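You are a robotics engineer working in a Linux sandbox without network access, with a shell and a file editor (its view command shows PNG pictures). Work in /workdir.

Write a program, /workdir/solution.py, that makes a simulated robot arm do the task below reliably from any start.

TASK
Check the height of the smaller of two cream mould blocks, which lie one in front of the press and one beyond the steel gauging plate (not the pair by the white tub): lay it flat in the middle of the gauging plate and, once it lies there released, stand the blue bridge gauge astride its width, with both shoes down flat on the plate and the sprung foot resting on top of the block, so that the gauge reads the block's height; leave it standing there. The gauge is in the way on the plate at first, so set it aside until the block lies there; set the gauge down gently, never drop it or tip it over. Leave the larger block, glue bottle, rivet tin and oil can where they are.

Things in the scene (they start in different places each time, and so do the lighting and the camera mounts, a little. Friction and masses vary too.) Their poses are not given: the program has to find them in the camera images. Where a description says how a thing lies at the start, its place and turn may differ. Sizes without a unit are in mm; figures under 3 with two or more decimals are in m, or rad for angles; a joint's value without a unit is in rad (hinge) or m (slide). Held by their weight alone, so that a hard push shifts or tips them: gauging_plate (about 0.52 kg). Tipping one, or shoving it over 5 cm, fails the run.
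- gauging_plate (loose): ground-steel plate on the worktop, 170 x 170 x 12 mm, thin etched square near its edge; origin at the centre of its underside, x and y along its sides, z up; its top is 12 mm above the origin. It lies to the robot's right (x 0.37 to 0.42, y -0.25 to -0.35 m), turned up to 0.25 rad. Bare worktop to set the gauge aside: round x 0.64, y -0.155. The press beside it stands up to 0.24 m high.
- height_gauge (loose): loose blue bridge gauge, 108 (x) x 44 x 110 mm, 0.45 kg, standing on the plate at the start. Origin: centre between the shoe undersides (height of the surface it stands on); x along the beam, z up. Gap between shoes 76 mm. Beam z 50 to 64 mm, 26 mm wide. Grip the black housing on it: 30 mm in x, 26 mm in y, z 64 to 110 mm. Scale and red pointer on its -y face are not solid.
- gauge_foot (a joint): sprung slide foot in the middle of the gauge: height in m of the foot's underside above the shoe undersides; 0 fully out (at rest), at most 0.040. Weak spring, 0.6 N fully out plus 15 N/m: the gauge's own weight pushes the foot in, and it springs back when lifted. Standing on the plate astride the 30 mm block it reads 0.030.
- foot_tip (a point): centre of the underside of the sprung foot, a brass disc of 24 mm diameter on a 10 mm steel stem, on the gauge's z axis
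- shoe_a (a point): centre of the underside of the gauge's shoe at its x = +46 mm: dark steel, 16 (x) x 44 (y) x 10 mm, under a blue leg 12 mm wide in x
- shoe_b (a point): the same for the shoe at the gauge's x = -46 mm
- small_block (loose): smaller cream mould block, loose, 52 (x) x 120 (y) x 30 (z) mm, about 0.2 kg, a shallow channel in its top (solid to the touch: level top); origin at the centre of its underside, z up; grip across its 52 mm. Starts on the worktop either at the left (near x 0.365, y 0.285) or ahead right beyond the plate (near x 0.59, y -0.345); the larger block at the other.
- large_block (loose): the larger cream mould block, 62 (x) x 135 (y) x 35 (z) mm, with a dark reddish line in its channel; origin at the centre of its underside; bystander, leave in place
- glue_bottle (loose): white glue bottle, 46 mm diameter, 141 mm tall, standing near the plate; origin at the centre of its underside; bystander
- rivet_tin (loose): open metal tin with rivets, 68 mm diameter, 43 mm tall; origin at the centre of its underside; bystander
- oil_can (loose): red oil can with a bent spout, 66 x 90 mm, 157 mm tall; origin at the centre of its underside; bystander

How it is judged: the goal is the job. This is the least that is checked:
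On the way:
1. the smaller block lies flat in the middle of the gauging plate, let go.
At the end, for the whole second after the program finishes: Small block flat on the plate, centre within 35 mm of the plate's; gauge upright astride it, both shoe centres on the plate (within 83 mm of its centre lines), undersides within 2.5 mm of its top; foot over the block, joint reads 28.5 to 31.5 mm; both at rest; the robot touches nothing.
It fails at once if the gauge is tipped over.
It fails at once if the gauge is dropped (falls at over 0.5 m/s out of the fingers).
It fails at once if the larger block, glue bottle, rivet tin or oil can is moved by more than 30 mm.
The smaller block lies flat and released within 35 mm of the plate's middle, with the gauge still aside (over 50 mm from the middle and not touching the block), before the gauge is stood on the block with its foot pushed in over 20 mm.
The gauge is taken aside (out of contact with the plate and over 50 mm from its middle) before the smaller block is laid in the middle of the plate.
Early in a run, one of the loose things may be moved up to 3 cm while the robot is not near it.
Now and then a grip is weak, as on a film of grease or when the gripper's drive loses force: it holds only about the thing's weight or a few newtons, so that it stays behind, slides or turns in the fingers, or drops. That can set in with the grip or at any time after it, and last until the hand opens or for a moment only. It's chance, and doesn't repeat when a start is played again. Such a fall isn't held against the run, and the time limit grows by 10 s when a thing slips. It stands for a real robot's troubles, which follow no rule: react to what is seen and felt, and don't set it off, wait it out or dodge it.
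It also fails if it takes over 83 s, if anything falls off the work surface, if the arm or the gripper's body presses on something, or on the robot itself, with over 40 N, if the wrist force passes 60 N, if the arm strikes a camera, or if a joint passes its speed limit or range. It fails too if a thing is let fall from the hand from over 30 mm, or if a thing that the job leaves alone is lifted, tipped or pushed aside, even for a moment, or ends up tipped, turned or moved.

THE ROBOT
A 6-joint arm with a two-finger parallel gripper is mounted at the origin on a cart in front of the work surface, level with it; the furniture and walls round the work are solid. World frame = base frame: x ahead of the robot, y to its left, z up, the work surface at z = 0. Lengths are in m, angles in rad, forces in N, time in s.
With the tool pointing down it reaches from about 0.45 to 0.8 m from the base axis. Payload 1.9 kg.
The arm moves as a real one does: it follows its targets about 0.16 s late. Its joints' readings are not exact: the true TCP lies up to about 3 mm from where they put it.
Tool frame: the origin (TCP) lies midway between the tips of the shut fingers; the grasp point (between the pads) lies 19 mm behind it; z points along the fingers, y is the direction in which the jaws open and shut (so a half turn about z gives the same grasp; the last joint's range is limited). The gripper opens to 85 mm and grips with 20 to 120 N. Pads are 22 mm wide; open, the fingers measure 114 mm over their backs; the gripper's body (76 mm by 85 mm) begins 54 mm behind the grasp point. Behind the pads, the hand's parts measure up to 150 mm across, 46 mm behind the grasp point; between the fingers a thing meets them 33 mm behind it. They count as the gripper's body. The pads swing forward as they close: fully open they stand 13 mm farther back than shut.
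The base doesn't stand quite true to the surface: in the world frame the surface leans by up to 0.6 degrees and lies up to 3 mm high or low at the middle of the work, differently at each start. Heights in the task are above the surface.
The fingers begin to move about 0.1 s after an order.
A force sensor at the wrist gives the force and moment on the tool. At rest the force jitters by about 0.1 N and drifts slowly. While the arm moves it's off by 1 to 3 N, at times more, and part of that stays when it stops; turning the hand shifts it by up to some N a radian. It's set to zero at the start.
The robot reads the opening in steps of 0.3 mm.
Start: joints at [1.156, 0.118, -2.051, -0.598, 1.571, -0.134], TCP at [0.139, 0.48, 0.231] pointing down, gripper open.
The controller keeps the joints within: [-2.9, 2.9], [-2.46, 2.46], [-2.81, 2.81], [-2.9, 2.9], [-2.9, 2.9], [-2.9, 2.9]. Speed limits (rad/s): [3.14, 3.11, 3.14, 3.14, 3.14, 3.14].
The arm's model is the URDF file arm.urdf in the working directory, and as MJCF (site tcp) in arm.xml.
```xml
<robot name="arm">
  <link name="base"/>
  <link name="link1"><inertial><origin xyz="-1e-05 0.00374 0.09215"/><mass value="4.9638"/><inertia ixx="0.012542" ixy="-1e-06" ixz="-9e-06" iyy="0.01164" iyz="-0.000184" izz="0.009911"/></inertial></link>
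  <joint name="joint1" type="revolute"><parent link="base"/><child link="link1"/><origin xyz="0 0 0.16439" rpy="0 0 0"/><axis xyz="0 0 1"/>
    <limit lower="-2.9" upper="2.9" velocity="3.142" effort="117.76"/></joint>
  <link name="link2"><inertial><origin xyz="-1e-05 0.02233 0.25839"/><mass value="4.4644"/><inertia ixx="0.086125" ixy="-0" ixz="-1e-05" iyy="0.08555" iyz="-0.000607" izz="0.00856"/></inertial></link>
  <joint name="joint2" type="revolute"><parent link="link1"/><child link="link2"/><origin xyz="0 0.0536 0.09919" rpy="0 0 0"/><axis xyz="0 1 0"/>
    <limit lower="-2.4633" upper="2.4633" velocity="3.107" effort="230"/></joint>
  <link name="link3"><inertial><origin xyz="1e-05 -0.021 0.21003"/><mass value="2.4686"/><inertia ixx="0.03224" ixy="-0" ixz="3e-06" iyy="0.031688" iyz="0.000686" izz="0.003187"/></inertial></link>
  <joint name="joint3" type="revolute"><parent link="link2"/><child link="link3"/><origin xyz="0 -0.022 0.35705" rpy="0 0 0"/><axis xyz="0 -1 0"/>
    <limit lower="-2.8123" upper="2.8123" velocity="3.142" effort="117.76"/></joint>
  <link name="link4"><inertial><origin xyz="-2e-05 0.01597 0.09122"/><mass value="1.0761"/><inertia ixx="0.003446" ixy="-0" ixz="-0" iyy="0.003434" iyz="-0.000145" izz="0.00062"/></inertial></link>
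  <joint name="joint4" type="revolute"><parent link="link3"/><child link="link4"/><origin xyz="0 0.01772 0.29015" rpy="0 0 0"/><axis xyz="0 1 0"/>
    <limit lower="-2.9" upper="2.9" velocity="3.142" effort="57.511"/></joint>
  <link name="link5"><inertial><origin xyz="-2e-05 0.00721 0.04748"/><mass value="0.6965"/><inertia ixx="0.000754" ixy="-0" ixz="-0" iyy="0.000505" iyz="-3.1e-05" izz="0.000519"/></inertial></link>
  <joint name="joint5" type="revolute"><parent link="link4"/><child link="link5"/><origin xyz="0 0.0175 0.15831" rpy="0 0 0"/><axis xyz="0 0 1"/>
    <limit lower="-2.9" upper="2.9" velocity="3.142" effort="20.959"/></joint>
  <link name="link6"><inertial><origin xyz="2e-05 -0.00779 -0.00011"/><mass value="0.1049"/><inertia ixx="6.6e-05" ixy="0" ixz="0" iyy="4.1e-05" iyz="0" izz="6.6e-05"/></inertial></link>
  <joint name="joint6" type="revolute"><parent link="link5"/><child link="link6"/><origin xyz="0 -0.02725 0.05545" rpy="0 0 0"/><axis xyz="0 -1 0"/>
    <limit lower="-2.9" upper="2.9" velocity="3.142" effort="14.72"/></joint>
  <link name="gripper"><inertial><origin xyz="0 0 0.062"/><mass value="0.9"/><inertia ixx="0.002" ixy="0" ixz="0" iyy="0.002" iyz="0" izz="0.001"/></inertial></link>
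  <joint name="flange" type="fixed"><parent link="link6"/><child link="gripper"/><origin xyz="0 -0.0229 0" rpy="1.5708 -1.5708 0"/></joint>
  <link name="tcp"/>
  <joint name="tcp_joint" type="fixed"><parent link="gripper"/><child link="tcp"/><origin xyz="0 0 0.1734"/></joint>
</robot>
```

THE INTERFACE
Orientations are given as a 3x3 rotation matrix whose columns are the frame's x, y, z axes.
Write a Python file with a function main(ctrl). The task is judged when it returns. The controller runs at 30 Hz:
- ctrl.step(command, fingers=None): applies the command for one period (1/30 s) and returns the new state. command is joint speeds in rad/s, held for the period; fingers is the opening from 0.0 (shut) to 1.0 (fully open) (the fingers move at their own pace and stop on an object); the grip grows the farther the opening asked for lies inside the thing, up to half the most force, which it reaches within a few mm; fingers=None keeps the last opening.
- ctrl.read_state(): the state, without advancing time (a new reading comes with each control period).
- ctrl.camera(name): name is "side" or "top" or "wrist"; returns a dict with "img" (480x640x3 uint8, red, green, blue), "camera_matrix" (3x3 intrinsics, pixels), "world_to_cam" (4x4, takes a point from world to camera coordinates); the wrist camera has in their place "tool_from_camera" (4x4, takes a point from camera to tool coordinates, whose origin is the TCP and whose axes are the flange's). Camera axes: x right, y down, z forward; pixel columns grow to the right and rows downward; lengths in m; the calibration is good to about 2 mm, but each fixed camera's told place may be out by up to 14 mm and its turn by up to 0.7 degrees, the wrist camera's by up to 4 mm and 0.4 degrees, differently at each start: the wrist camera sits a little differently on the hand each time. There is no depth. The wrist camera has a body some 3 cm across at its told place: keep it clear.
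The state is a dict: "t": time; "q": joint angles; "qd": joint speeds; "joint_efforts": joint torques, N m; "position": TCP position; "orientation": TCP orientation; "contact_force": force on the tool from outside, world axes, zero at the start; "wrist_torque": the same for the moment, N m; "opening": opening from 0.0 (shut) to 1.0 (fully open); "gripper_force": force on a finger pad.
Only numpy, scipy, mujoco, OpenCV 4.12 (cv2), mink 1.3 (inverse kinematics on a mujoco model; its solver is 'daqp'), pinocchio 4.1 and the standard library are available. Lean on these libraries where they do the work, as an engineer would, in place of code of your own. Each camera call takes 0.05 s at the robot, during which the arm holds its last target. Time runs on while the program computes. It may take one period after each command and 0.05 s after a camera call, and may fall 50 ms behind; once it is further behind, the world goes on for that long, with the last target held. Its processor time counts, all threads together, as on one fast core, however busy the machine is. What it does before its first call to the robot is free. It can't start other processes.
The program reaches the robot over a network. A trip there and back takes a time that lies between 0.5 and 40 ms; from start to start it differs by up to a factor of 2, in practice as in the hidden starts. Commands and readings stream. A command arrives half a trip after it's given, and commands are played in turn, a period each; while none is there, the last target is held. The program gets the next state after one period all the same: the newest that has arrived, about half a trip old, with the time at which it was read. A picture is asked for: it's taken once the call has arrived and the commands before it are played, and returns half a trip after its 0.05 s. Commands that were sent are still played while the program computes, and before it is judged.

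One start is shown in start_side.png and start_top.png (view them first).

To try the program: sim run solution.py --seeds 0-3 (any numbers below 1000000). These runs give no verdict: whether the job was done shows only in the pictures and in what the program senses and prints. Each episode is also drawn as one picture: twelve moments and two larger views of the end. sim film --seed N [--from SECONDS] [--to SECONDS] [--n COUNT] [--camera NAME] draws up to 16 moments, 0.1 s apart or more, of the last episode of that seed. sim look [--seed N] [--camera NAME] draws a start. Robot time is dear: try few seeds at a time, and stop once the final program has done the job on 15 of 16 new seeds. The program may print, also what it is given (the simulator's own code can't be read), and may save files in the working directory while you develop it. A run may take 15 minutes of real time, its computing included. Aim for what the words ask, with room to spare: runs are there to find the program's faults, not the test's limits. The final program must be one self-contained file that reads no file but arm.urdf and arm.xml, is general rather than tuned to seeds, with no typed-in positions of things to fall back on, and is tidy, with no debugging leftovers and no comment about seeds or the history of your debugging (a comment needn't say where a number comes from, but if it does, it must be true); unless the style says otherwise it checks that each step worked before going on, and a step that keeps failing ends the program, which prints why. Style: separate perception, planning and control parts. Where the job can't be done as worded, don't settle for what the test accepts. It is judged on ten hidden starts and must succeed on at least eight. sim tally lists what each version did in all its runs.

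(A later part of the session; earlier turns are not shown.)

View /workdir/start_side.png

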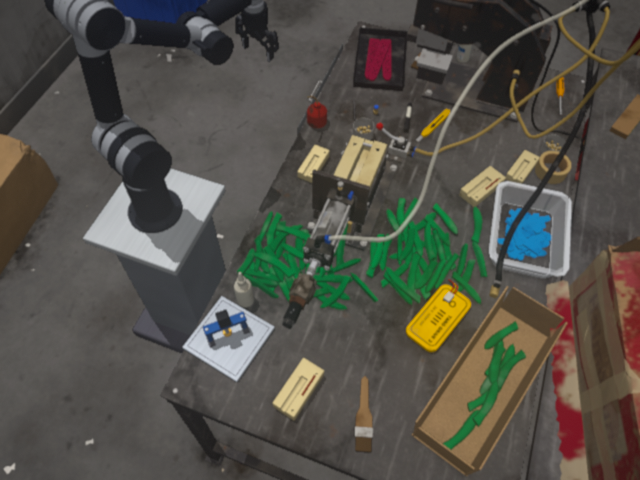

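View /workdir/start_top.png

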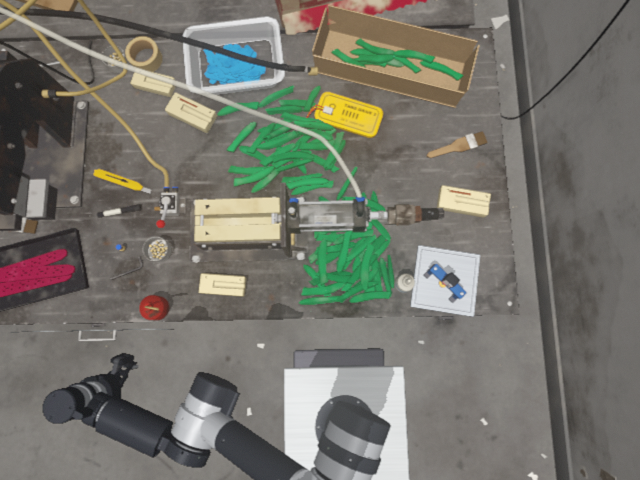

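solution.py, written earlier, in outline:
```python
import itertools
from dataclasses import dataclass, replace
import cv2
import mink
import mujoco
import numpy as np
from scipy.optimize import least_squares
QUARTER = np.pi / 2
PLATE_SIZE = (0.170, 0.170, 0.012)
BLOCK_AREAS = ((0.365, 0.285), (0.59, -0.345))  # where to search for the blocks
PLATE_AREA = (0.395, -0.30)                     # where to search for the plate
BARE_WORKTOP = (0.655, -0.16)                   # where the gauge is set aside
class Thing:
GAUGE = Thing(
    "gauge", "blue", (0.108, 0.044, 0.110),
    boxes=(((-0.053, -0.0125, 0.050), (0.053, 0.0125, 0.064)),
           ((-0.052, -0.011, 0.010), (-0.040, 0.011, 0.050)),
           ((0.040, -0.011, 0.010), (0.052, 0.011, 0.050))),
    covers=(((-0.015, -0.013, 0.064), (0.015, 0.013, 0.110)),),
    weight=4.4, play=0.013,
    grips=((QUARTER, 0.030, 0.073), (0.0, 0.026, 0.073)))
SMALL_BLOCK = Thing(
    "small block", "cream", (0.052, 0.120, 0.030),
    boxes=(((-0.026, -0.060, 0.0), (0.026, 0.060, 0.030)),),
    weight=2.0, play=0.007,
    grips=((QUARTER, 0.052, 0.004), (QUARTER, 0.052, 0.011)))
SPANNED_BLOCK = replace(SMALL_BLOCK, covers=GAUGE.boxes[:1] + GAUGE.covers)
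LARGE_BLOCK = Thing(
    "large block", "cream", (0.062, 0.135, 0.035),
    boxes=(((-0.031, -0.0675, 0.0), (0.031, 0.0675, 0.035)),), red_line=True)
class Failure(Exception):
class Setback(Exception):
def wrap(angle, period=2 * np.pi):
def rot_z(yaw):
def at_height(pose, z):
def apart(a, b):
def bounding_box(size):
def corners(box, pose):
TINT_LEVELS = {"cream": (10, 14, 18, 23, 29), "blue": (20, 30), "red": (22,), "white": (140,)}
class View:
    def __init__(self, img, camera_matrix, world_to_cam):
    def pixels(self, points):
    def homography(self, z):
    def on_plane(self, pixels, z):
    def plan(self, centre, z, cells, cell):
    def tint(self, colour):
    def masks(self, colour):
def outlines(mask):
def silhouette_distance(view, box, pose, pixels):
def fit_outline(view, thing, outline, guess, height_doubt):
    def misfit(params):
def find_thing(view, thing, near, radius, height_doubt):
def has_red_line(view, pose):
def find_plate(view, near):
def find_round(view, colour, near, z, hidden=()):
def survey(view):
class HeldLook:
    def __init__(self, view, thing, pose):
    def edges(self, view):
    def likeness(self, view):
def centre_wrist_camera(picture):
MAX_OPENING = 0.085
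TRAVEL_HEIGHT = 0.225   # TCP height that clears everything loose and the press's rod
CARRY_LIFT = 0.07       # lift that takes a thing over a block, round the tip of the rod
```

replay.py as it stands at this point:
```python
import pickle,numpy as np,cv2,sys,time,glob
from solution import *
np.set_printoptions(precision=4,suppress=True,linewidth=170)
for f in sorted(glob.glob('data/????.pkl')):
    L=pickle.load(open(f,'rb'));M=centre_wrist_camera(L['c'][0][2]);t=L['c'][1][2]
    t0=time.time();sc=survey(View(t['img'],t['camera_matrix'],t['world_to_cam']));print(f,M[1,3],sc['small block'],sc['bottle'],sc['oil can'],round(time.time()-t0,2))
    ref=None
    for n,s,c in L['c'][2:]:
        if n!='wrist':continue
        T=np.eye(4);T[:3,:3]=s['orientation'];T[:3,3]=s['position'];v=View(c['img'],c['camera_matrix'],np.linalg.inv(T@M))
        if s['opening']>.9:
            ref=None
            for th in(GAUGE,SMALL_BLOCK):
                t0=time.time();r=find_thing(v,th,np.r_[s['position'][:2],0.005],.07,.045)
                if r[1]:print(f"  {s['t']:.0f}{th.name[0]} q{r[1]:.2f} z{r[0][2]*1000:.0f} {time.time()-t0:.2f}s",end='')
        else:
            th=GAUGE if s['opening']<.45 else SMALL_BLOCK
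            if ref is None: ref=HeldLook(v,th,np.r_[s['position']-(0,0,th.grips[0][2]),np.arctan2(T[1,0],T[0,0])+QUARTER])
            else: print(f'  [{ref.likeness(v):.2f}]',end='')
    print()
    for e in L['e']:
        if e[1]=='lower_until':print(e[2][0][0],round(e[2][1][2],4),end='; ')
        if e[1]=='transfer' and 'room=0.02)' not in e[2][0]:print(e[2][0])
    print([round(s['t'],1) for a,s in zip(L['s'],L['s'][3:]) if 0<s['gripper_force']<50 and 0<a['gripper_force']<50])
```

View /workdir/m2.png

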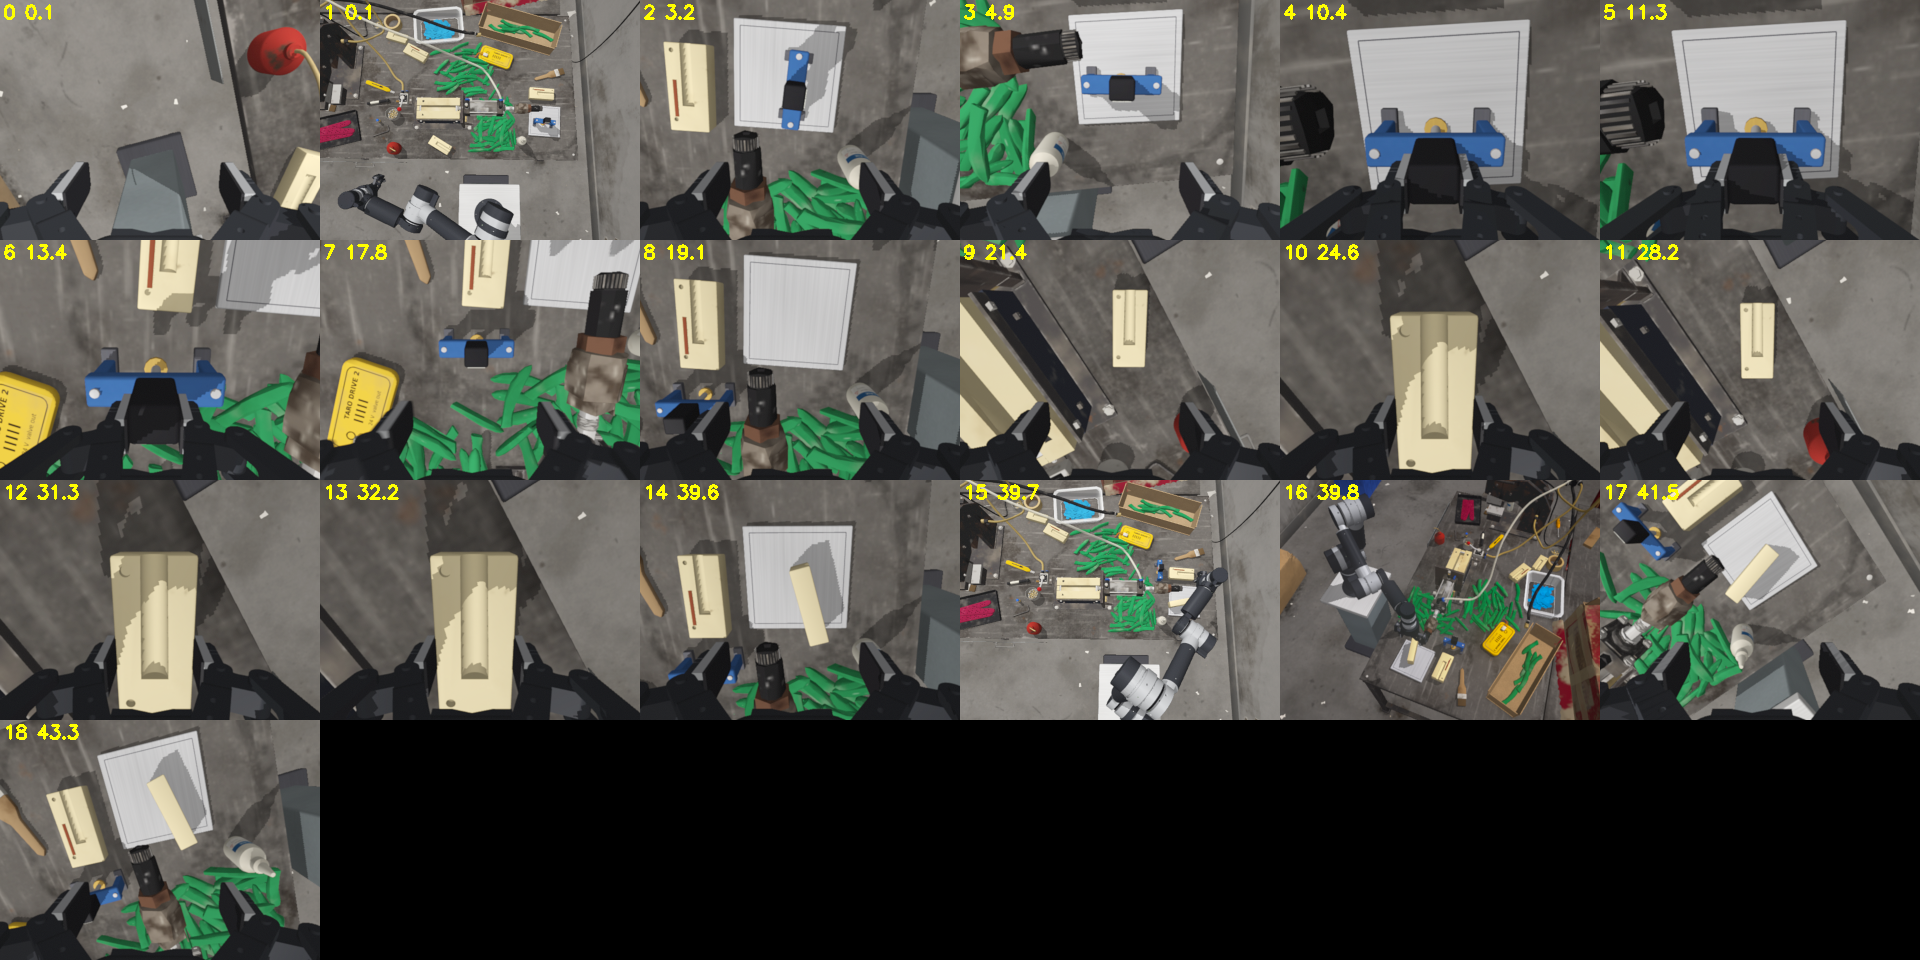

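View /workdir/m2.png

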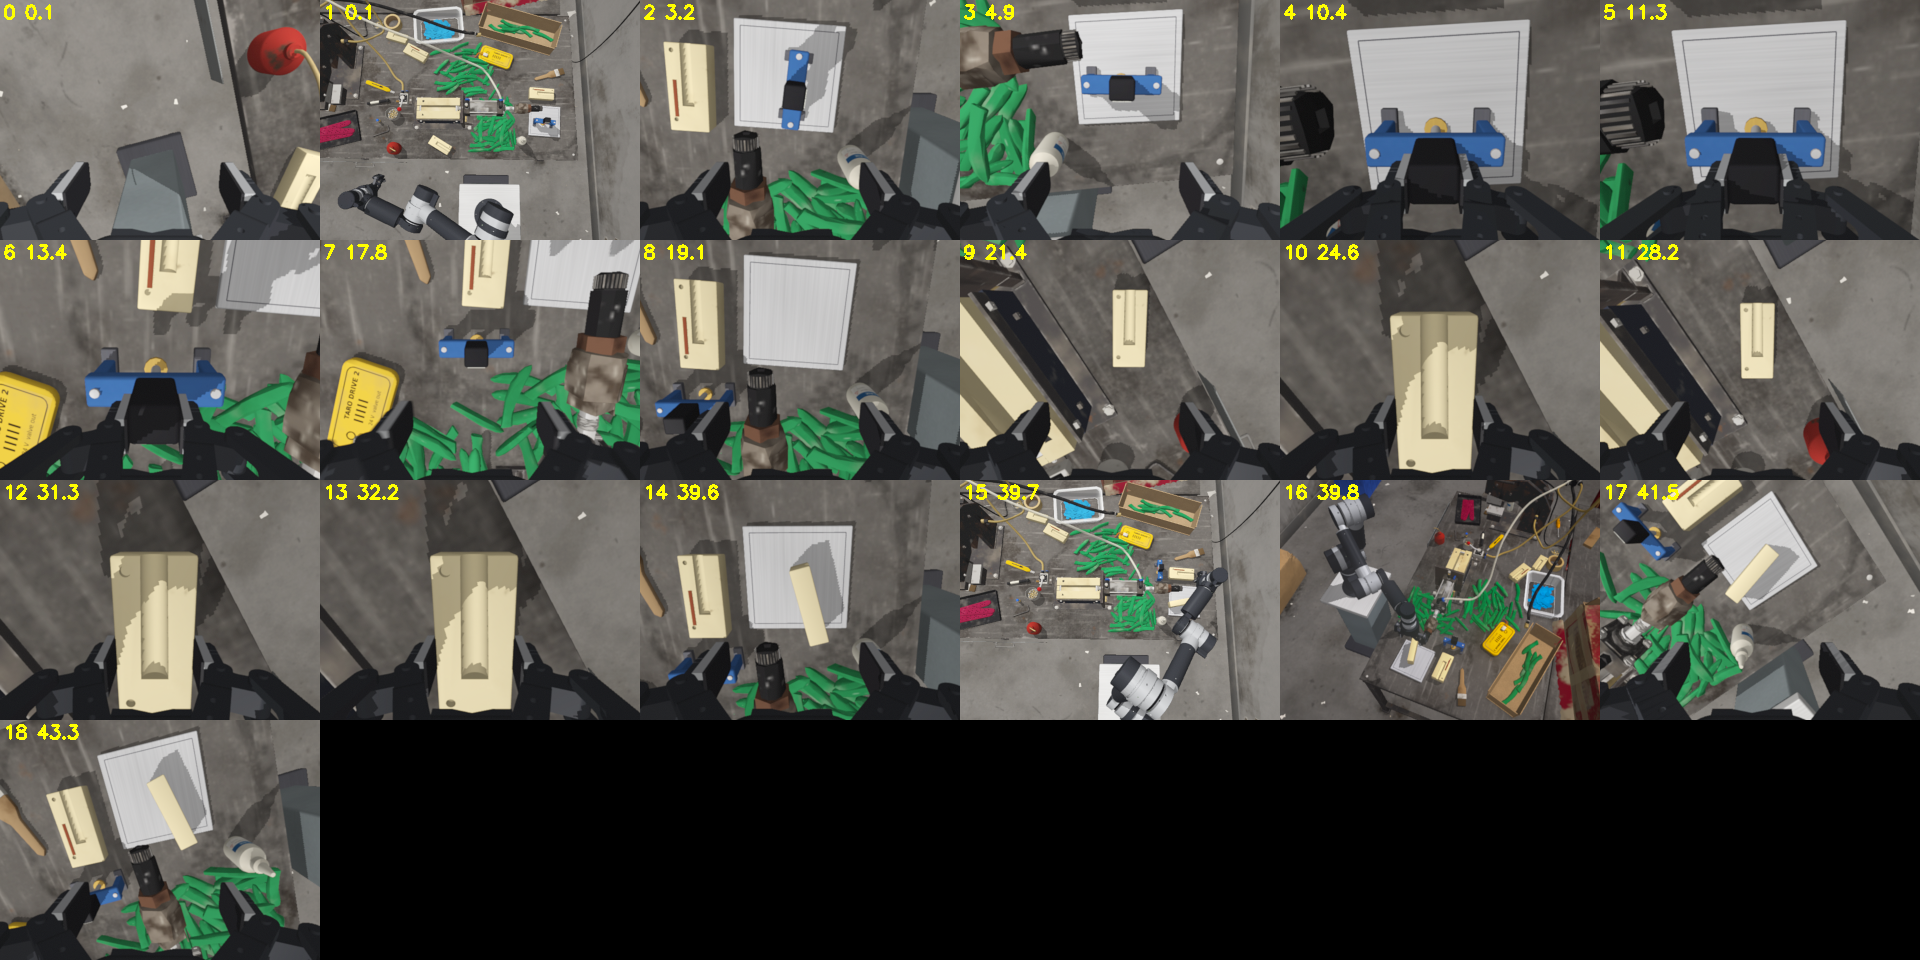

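```bash
cd /workdir; mkdir -p looks; time (for s in 7 10 11 $(seq 100 159); do p=$(sim look --seed $s --camera top | awk '{print $2}'); cp $p looks/$s.png; done)
cat > dist.py <<'E'
import pickle,glob,numpy as np,cv2
from solution import *
np.set_printoptions(precision=3,suppress=True,linewidth=170)
Ls=[pickle.load(open(f,'rb'))['c'][1][2] for f in glob.glob('data/????.pkl')]
W=np.mean([c['world_to_cam'] for c in Ls],0);K=Ls[0]['camera_matrix'];S={};ims=[]
for n in sorted(int(f[6:-4]) for f in glob.glob('looks/*.png')):
    im=cv2.imread(f'looks/{n}.png');v=View(im[...,::-1].copy(),K,W)
    try: sc=survey(v);S[n]=sc;print(n,*[None if p is None else np.r_[p[:2],wrap(p[3],np.pi)][:3 if i<4 else 2] for i,p in enumerate(sc.values())])
    except Failure as e: print(n,e)
    ims.append(cv2.putText(im[130:340,120:540].copy(),str(n),(3,18),0,.6,(0,255,255),2))
pickle.dump(S,open('data/scenes.pk','wb'))
cv2.imwrite('m.png',np.vstack([np.hstack(ims[i:i+4]) for i in range(0,28,4)]))
E
python dist.py
```

View /workdir/m.png

```text
7 [ 0.407 -0.302 -0.225] [ 0.394 -0.294 -0.265] [ 0.608 -0.248  0.017] [0.371 0.348 0.374] [ 0.431 -0.149] [0.346 0.521]
10 the small block is not to be seen
11 [ 0.463 -0.308 -0.1  ] [ 0.453 -0.296  1.43 ] [ 0.338  0.268 -0.56 ] [ 0.617 -0.297 -0.088] [ 0.355 -0.167] [0.322 0.511]
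100 [ 0.379 -0.256 -0.05 ] [ 0.362 -0.251  0.797] [ 0.545 -0.358  0.582] [0.341 0.324 0.044] [ 0.37  -0.141] [0.347 0.503]
101 [ 0.373 -0.296 -0.075] [ 0.385 -0.274 -0.603] [ 0.354  0.364 -0.386] [ 0.577 -0.288 -0.346] [ 0.356 -0.166] [0.328 0.514]
102 [ 0.409 -0.362 -0.075] [ 0.427 -0.353  1.098] [ 0.66  -0.288 -0.634] [ 0.348  0.211 -0.106] [ 0.416 -0.178] [0.308 0.452]
103 [ 0.375 -0.32  -0.15 ] [ 0.339 -0.327 -1.426] [ 0.611 -0.25  -0.534] [0.33  0.315 0.114] [ 0.359 -0.152] [0.309 0.53 ]
104 [ 0.395 -0.382 -0.025] [ 0.394 -0.4    1.345] [ 0.587 -0.347  0.563] [ 0.348  0.26  -0.01 ] [ 0.375 -0.21 ] [0.332 0.445]
105 [ 0.423 -0.342 -0.225] [ 0.423 -0.352  0.425] [ 0.606 -0.348  0.529] [ 0.368  0.244 -0.024] [ 0.384 -0.188] [0.33  0.417]
106 [ 0.355 -0.322 -0.075] [ 0.348 -0.31  -0.465] [0.352 0.277 0.073] [ 0.576 -0.341 -0.663] [ 0.405 -0.163] [0.354 0.514]
107 [ 0.385 -0.35   0.125] [ 0.377 -0.364 -0.525] [ 0.605 -0.256 -0.343] [0.341 0.306 0.673] [ 0.371 -0.179] [0.328 0.504]
108 [ 0.389 -0.38  -0.1  ] [ 0.376 -0.364  1.471] [ 0.557 -0.428  0.023] [0.365 0.291 0.577] [ 0.41  -0.174] [0.329 0.482]
109 [ 0.397 -0.376 -0.025] [ 0.396 -0.391  0.688] [0.314 0.342 0.11 ] [ 0.591 -0.389 -0.48 ] [ 0.388 -0.173] [0.341 0.508]
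110 [ 0.383 -0.262  0.   ] [ 0.385 -0.302 -0.183] [ 0.57  -0.254 -0.002] [ 0.367  0.276 -0.734] [ 0.381 -0.145] [0.317 0.49 ]
111 [ 0.403 -0.386  0.075] [ 0.403 -0.392  0.124] [ 0.335  0.301 -0.319] [ 0.583 -0.324 -0.151] [ 0.358 -0.188] [0.302 0.466]
112 [ 0.383 -0.372 -0.025] [ 0.401 -0.376  0.626] [ 0.332  0.258 -0.312] [ 0.584 -0.398  0.366] [ 0.367 -0.183] [0.301 0.497]
113 [ 0.447 -0.34   0.025] [ 0.461 -0.32   0.036] [0.387 0.241 0.118] [ 0.623 -0.316  0.547] [ 0.409 -0.158] [0.342 0.5  ]
114 [ 0.397 -0.308  0.125] [ 0.41  -0.298  0.586] [ 0.583 -0.314 -0.609] [0.371 0.327 0.667] [ 0.373 -0.169] [0.321 0.478]
115 [ 0.421 -0.348  0.125] [ 0.415 -0.371  0.652] [ 0.622 -0.273  0.156] [0.349 0.281 0.318] [ 0.372 -0.23 ] [0.313 0.494]
116 [ 0.375 -0.338  0.1  ] [ 0.363 -0.337  0.485] [ 0.561 -0.348 -0.112] [0.341 0.252 0.19 ] [ 0.35  -0.172] [0.324 0.553]
117 [ 0.469 -0.29  -0.2  ] [ 0.472 -0.292 -1.294] [0.375 0.415 0.413] [ 0.63  -0.386 -0.69 ] [ 0.348 -0.171] [0.361 0.556]
118 [ 0.475 -0.282 -0.2  ] [ 0.497 -0.304  1.314] [ 0.633 -0.261 -0.05 ] [0.333 0.31  0.077] [ 0.352 -0.169] [0.322 0.514]
119 [ 0.399 -0.314  0.225] [ 0.4   -0.314  1.142] [ 0.337  0.398 -0.256] [ 0.584 -0.311 -0.386] [ 0.391 -0.146] [0.339 0.519]
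120 [ 0.411 -0.33   0.075] [ 0.407 -0.33   0.323] [ 0.618 -0.272 -0.049] [ 0.362  0.295 -0.241] [ 0.371 -0.144] [0.363 0.519]
121 [ 0.453 -0.332  0.1  ] [ 0.453 -0.323  0.147] [ 0.348  0.41  -0.091] [ 0.627 -0.296  0.606] [ 0.429 -0.211] [0.317 0.548]
122 [ 0.481 -0.298 -0.125] [ 0.498 -0.319  0.65 ] [0.377 0.297 0.198] [ 0.631 -0.373 -0.263] [ 0.401 -0.155] [0.346 0.481]
123 [ 0.457 -0.302 -0.175] [ 0.446 -0.304 -0.529] [0.375 0.419 0.643] [ 0.618 -0.37  -0.465] [ 0.373 -0.153] [0.343 0.551]
124 [ 0.369 -0.318  0.125] [ 0.364 -0.335 -0.065] [ 0.333  0.371 -0.483] [ 0.569 -0.397  0.214] [ 0.362 -0.203] [0.3   0.486]
125 [ 0.421 -0.332  0.   ] [ 0.414 -0.334  1.413] [ 0.643 -0.268 -0.686] [0.396 0.269 0.656] [ 0.422 -0.182] [0.347 0.478]
126 [ 0.407 -0.366 -0.025] [ 0.406 -0.37   1.422] [ 0.585 -0.311 -0.672] [ 0.368  0.27  -0.435] [ 0.377 -0.152] [0.359 0.467]
127 [ 0.433 -0.36  -0.125] [ 0.434 -0.331 -0.225] [ 0.657 -0.264 -0.496] [0.374 0.294 0.418] [ 0.372 -0.202] [0.348 0.503]
128 the gauging plate is not to be seen
129 [ 0.383 -0.308  0.15 ] [ 0.361 -0.314 -0.603] [0.362 0.373 0.61 ] [ 0.564 -0.364  0.169] [ 0.362 -0.157] [0.336 0.509]
130 [ 0.409 -0.34   0.1  ] [ 0.416 -0.299 -0.043] [ 0.58  -0.354 -0.265] [0.383 0.369 0.117] [ 0.389 -0.145] None
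131 [ 0.387 -0.374  0.025] [ 0.4   -0.387 -0.822] [ 0.618 -0.327 -0.637] [0.363 0.25  0.226] [ 0.458 -0.194] [0.357 0.523]
132 [ 0.455 -0.292 -0.05 ] [ 0.448 -0.301 -0.815] [0.386 0.229 0.188] [ 0.619 -0.338 -0.393] [ 0.384 -0.143] [0.341 0.508]
133 [ 0.475 -0.308  0.05 ] [ 0.451 -0.294  1.441] [0.321 0.339 0.274] [ 0.625 -0.307  0.047] [ 0.365 -0.172] [0.319 0.473]
134 [ 0.449 -0.386  0.125] [ 0.451 -0.406  1.471] [ 0.346  0.287 -0.204] [ 0.626 -0.258 -0.311] [ 0.349 -0.209] [0.303 0.51 ]
135 [ 0.411 -0.356 -0.25 ] [ 0.398 -0.346  1.348] [ 0.614 -0.272  0.262] [ 0.384  0.342 -0.652] [ 0.369 -0.171] [0.386 0.475]
136 [ 0.387 -0.342 -0.2  ] [ 0.382 -0.348  0.404] [0.363 0.247 0.261] [ 0.599 -0.314  0.429] [ 0.374 -0.191] [0.346 0.478]
137 [ 0.401 -0.356  0.125] [ 0.396 -0.368  0.361] [ 0.603 -0.332 -0.475] [0.371 0.353 0.342] [ 0.426 -0.234] [0.317 0.474]
138 [ 0.397 -0.356 -0.05 ] [ 0.379 -0.374 -1.493] [ 0.612 -0.316  0.388] [ 0.366  0.312 -0.693] [ 0.369 -0.158] [0.345 0.464]
139 [ 0.399 -0.352 -0.25 ] [ 0.418 -0.371  1.258] [ 0.353  0.38  -0.564] [ 0.57  -0.326 -0.348] [ 0.402 -0.184] [0.365 0.524]
140 [ 0.413 -0.322 -0.15 ] [ 0.398 -0.316 -0.406] [ 0.626 -0.304  0.268] [ 0.358  0.357 -0.549] [ 0.362 -0.143] [0.331 0.515]
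141 the small block is not to be seen
142 [ 0.351 -0.316  0.2  ] [ 0.362 -0.311  0.792] [ 0.572 -0.362  0.403] [ 0.348  0.312 -0.339] [ 0.34  -0.143] [0.368 0.505]
143 [ 0.417 -0.34  -0.125] [ 0.402 -0.328  0.346] [ 0.378  0.203 -0.696] [ 0.584 -0.369 -0.117] [ 0.446 -0.187] [0.368 0.525]
144 [ 0.385 -0.29   0.075] [ 0.408 -0.286 -1.041] [ 0.623 -0.252  0.212] [0.36  0.262 0.622] [ 0.408 -0.151] [0.353 0.517]
145 [ 0.403 -0.252  0.2  ] [ 0.391 -0.25   1.508] [ 0.679 -0.235 -0.086] [ 0.378  0.316 -0.731] [ 0.37  -0.144] [0.357 0.564]
146 [ 0.393 -0.296 -0.125] [ 0.378 -0.304  1.397] [0.355 0.347 0.482] [ 0.605 -0.317 -0.176] None [0.312 0.487]
147 [ 0.443 -0.358  0.025] [ 0.43  -0.401  0.01 ] [ 0.34   0.304 -0.514] [ 0.606 -0.318  0.441] None [0.331 0.488]
148 [ 0.383 -0.348 -0.25 ] [ 0.369 -0.333 -0.169] [ 0.356  0.244 -0.047] [ 0.567 -0.353  0.374] [ 0.424 -0.182] [0.363 0.464]
149 [ 0.369 -0.294  0.05 ] [ 0.381 -0.295 -0.837] [ 0.556 -0.267 -0.424] [ 0.359  0.267 -0.23 ] [ 0.35  -0.149] [0.319 0.507]
150 [ 0.401 -0.324  0.175] [ 0.371 -0.342  1.5  ] [ 0.587 -0.323  0.129] [ 0.334  0.312 -0.147] [ 0.35 -0.17] [0.318 0.489]
151 [ 0.429 -0.34   0.075] [ 0.427 -0.341  0.711] [0.365 0.243 0.62 ] [ 0.607 -0.395  0.511] [ 0.447 -0.188] [0.343 0.493]
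152 [ 0.417 -0.35  -0.05 ] [ 0.444 -0.366 -1.419] [ 0.645 -0.236  0.373] [ 0.37   0.319 -0.723] [ 0.382 -0.19 ] [0.338 0.515]
153 [ 0.419 -0.298  0.1  ] [ 0.425 -0.272 -0.244] [ 0.586 -0.379  0.392] [ 0.363  0.304 -0.605] [ 0.42 -0.18] [0.332 0.518]
154 [ 0.365 -0.258 -0.05 ] [ 0.365 -0.283  0.432] [ 0.354  0.354 -0.199] [ 0.542 -0.385  0.125] [ 0.365 -0.145] [0.348 0.529]
155 [ 0.393 -0.324  0.   ] [ 0.376 -0.298 -0.221] [ 0.373  0.39  -0.563] [ 0.584 -0.327 -0.417] [ 0.344 -0.149] [0.334 0.495]
156 [ 0.415 -0.354 -0.225] [ 0.412 -0.367  0.882] [ 0.619 -0.211 -0.119] [0.339 0.279 0.319] [ 0.368 -0.16 ] [0.361 0.524]
157 [ 0.393 -0.262 -0.1  ] [ 0.368 -0.264 -1.452] [ 0.365  0.286 -0.712] [ 0.576 -0.331  0.495] [ 0.369 -0.143] [0.352 0.501]
158 [ 0.369 -0.314  0.075] [ 0.383 -0.301  1.074] [ 0.531 -0.35   0.376] [ 0.366  0.339 -0.067] [ 0.363 -0.151] [0.322 0.506]
159 [ 0.399 -0.362 -0.1  ] [ 0.373 -0.36   1.308] [0.343 0.279 0.358] [ 0.605 -0.369  0.352] [ 0.364 -0.178] [0.307 0.463]

real	2m34.755s
user	0m1.723s
sys	0m0.591s
```

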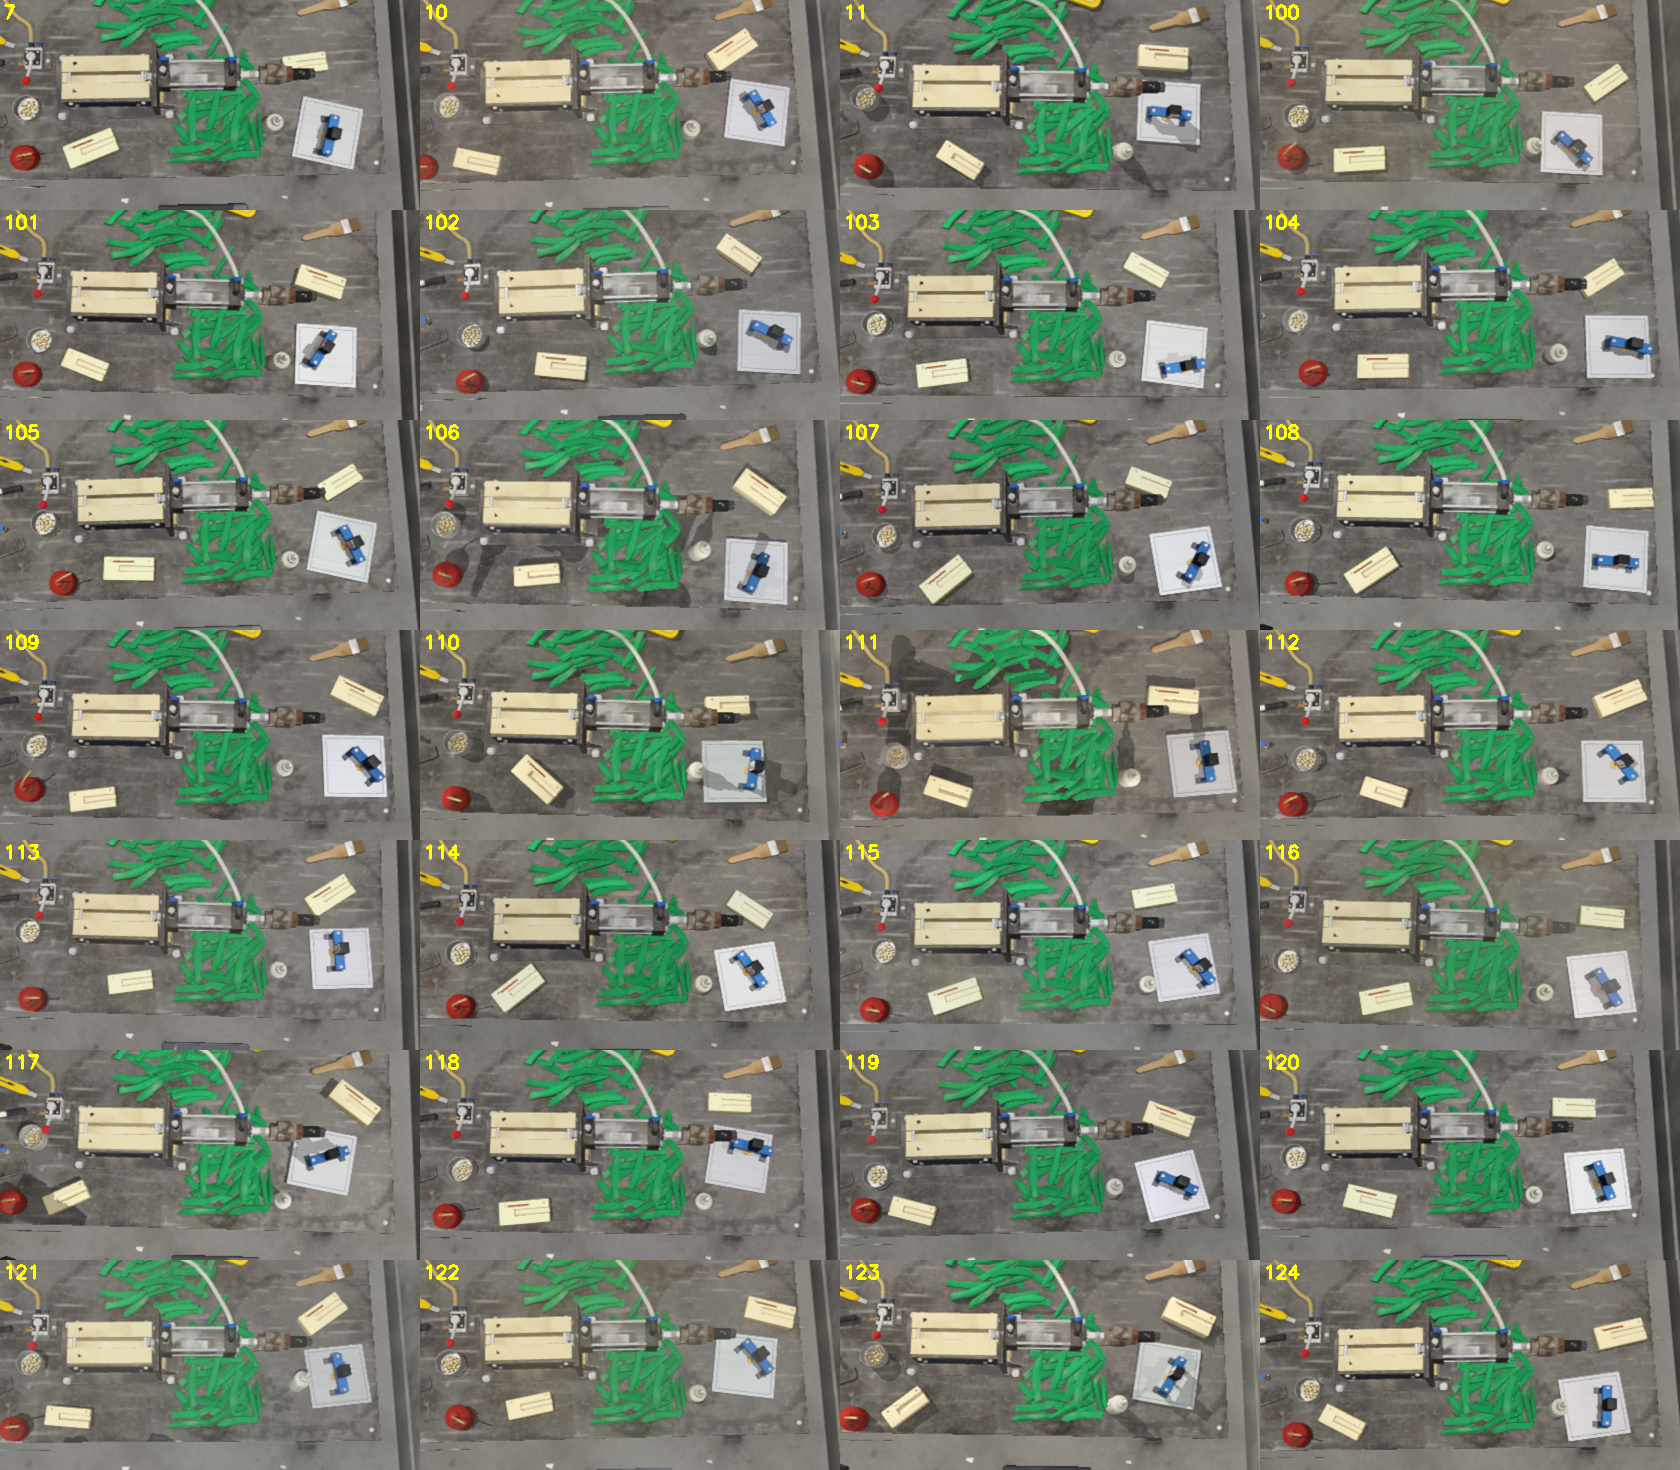

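```bash
cd /workdir; cat > reg.py <<'E'
import pickle,glob,numpy as np,cv2
from solution import *
np.set_printoptions(precision=4,suppress=True,linewidth=170)
R=[]
for f in sorted(glob.glob('data/????.pkl')):
    L=pickle.load(open(f,'rb'));t=L['c'][1][2];v=View(t['img'],t['camera_matrix'],t['world_to_cam'])
    m=(v.tint('cream')>18)&(v.rgb[...,1]>150)
    for o in outlines(cv2.morphologyEx(m.astype(np.uint8),cv2.MORPH_CLOSE,np.ones((5,5),np.uint8))):
        c,s,a=cv2.minAreaRect(v.on_plane(o,.205).astype(np.float32))
        if apart(c,(.53,.26))<.05:
            pl=[np.array(e[2][0][1:-1].split(),float) for e in L['e'] if e[1]=='measure_plate']
            sh=pl[0][:2]-find_plate(v,np.r_[PLATE_AREA,0])[:2] if pl else np.nan
            print(f,np.array(c),np.array(s),round(a,1),c+sh, [p[:2]-pl[0][:2] for p in pl[1:2]]);R.append(np.r_[c,np.array(c)+sh])
print(np.nanmedian(R,0))
out=[]
o=pickle.load(open('data/s_317921.pkl','rb'));L=pickle.load(open('data/2b40.pkl','rb'))
for s,c in (o['w'][6],L['c'][14][1:]):
    T=np.eye(4);T[:3,:3]=s['orientation'];T[:3,3]=s['position'];v=View(c['img'],c['camera_matrix'],np.linalg.inv(T@c['tool_from_camera']))
    im=v.plan((.7,-.15),0.005,300,.0005).astype(np.uint8)[...,::-1].copy()
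    im[::100]=255;im[:,::100]=255;out.append(im)
cv2.imwrite('m.png',np.hstack(out))
E
python reg.py
```

View /workdir/m.png

```text
data/0f1a.pkl [0.5156 0.2478] [0.2057 0.1016] 88.5 [0.5196 0.2418] [array([0., 0.])]
data/1075.pkl [0.5323 0.2582] [0.1023 0.2063] 0.3 [0.5203 0.2522] [array([0., 0.])]
data/2b40.pkl [0.5269 0.252 ] [0.21  0.105] 89.8 [0.5249 0.256 ] [array([0., 0.])]
data/65b2.pkl [0.5182 0.2468] [0.2053 0.104 ] 89.8 [0.5182 0.2568] [array([0., 0.])]
Traceback (most recent call last):
  File "/workdir/reg.py", line 13, in <module>
    print(f,np.array(c),np.array(s),round(a,1),c+sh, [p[:2]-pl[0][:2] for p in pl[1:2]]);R.append(np.r_[c,np.array(c)+sh])
                                               ~^~~
TypeError: can only concatenate tuple (not "float") to tuple
```

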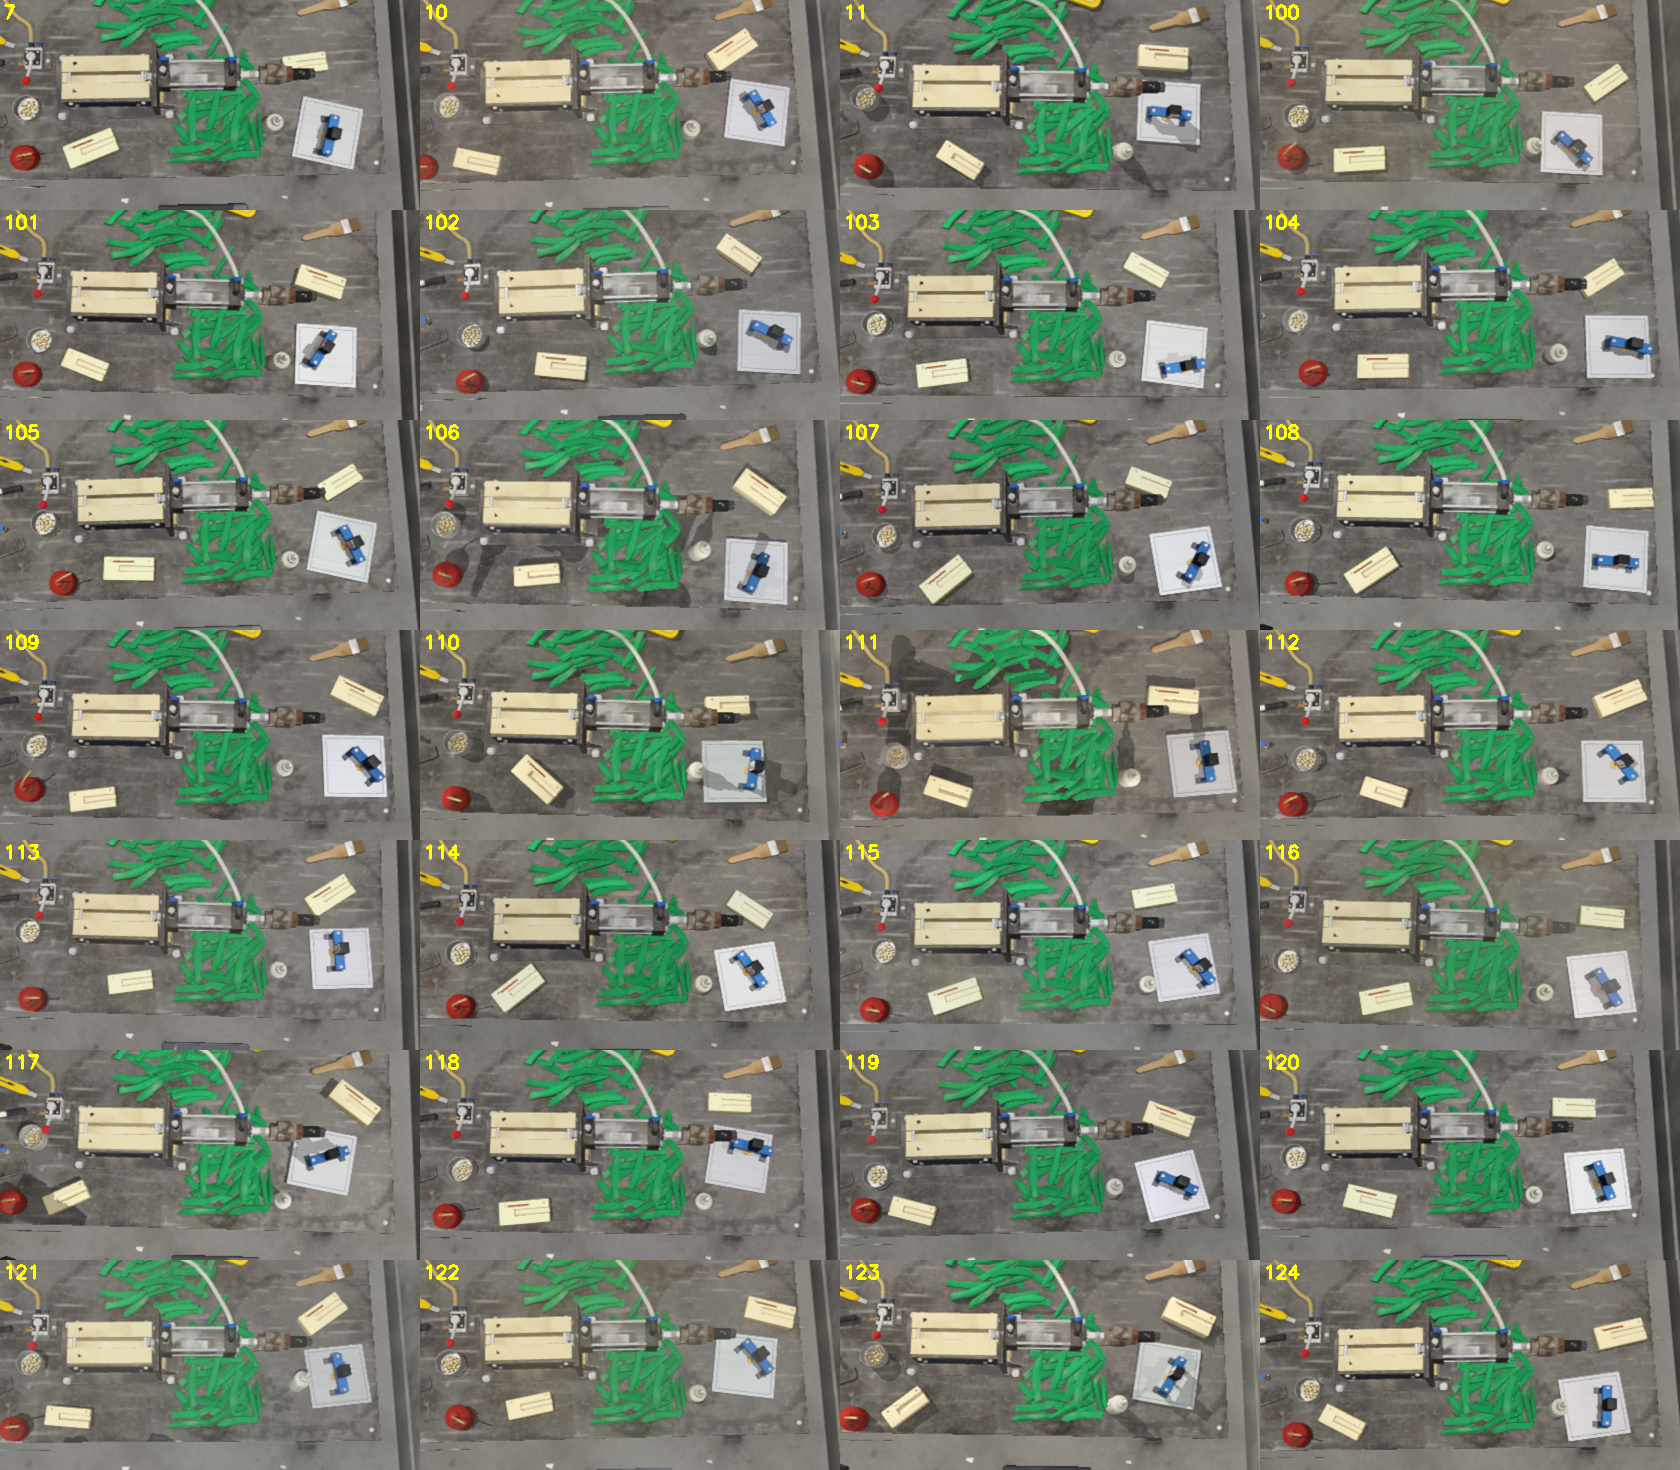

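```bash
cd /workdir; sed -i 's/else np.nan/else np.full(2,np.nan)/' reg.py; python reg.py
```

View /workdir/m.png

```text
data/0f1a.pkl [0.5156 0.2478] [0.2057 0.1016] 88.5 [0.5196 0.2418] [array([0., 0.])]
data/1075.pkl [0.5323 0.2582] [0.1023 0.2063] 0.3 [0.5203 0.2522] [array([0., 0.])]
data/2b40.pkl [0.5269 0.252 ] [0.21  0.105] 89.8 [0.5249 0.256 ] [array([0., 0.])]
data/65b2.pkl [0.5182 0.2468] [0.2053 0.104 ] 89.8 [0.5182 0.2568] [array([0., 0.])]
data/827c.pkl [0.5172 0.2546] [0.2091 0.106 ] 89.9 [nan nan] []
data/9beb.pkl [0.5168 0.2531] [0.2082 0.1035] 89.6 [0.5108 0.2551] [array([0., 0.])]
data/aa89.pkl [0.5157 0.2614] [0.2075 0.1035] 89.4 [0.5177 0.2514] [array([0., 0.])]
data/b3f7.pkl [0.5103 0.2681] [0.1061 0.2074] 0.6 [0.5103 0.2561] [array([-0.002,  0.   ])]
data/b902.pkl [0.5084 0.2668] [0.2081 0.1038] 89.8 [0.5204 0.2488] [array([-0.002,  0.   ])]
data/bb7b.pkl [0.5304 0.2606] [0.1056 0.2082] 0.1 [0.5164 0.2546] [array([0., 0.])]
data/bcf7.pkl [0.5156 0.2415] [0.21   0.1037] 89.3 [0.5136 0.2555] [array([0., 0.])]
data/c893.pkl [0.5284 0.2562] [0.1063 0.2114] 0.0 [0.5184 0.2562] [array([0., 0.])]
data/d89d.pkl [0.509  0.2535] [0.2043 0.1018] 89.5 [0.525  0.2455] [array([0., 0.])]
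data/f1bf.pkl [0.4972 0.2514] [0.1017 0.2069] 0.7 [0.5132 0.2554] [array([0., 0.])]
data/ff16.pkl [0.5157 0.2495] [0.1021 0.2056] 1.6 [0.5137 0.2575] [array([0., 0.])]
[0.5157 0.2535 0.518  0.2553]
```

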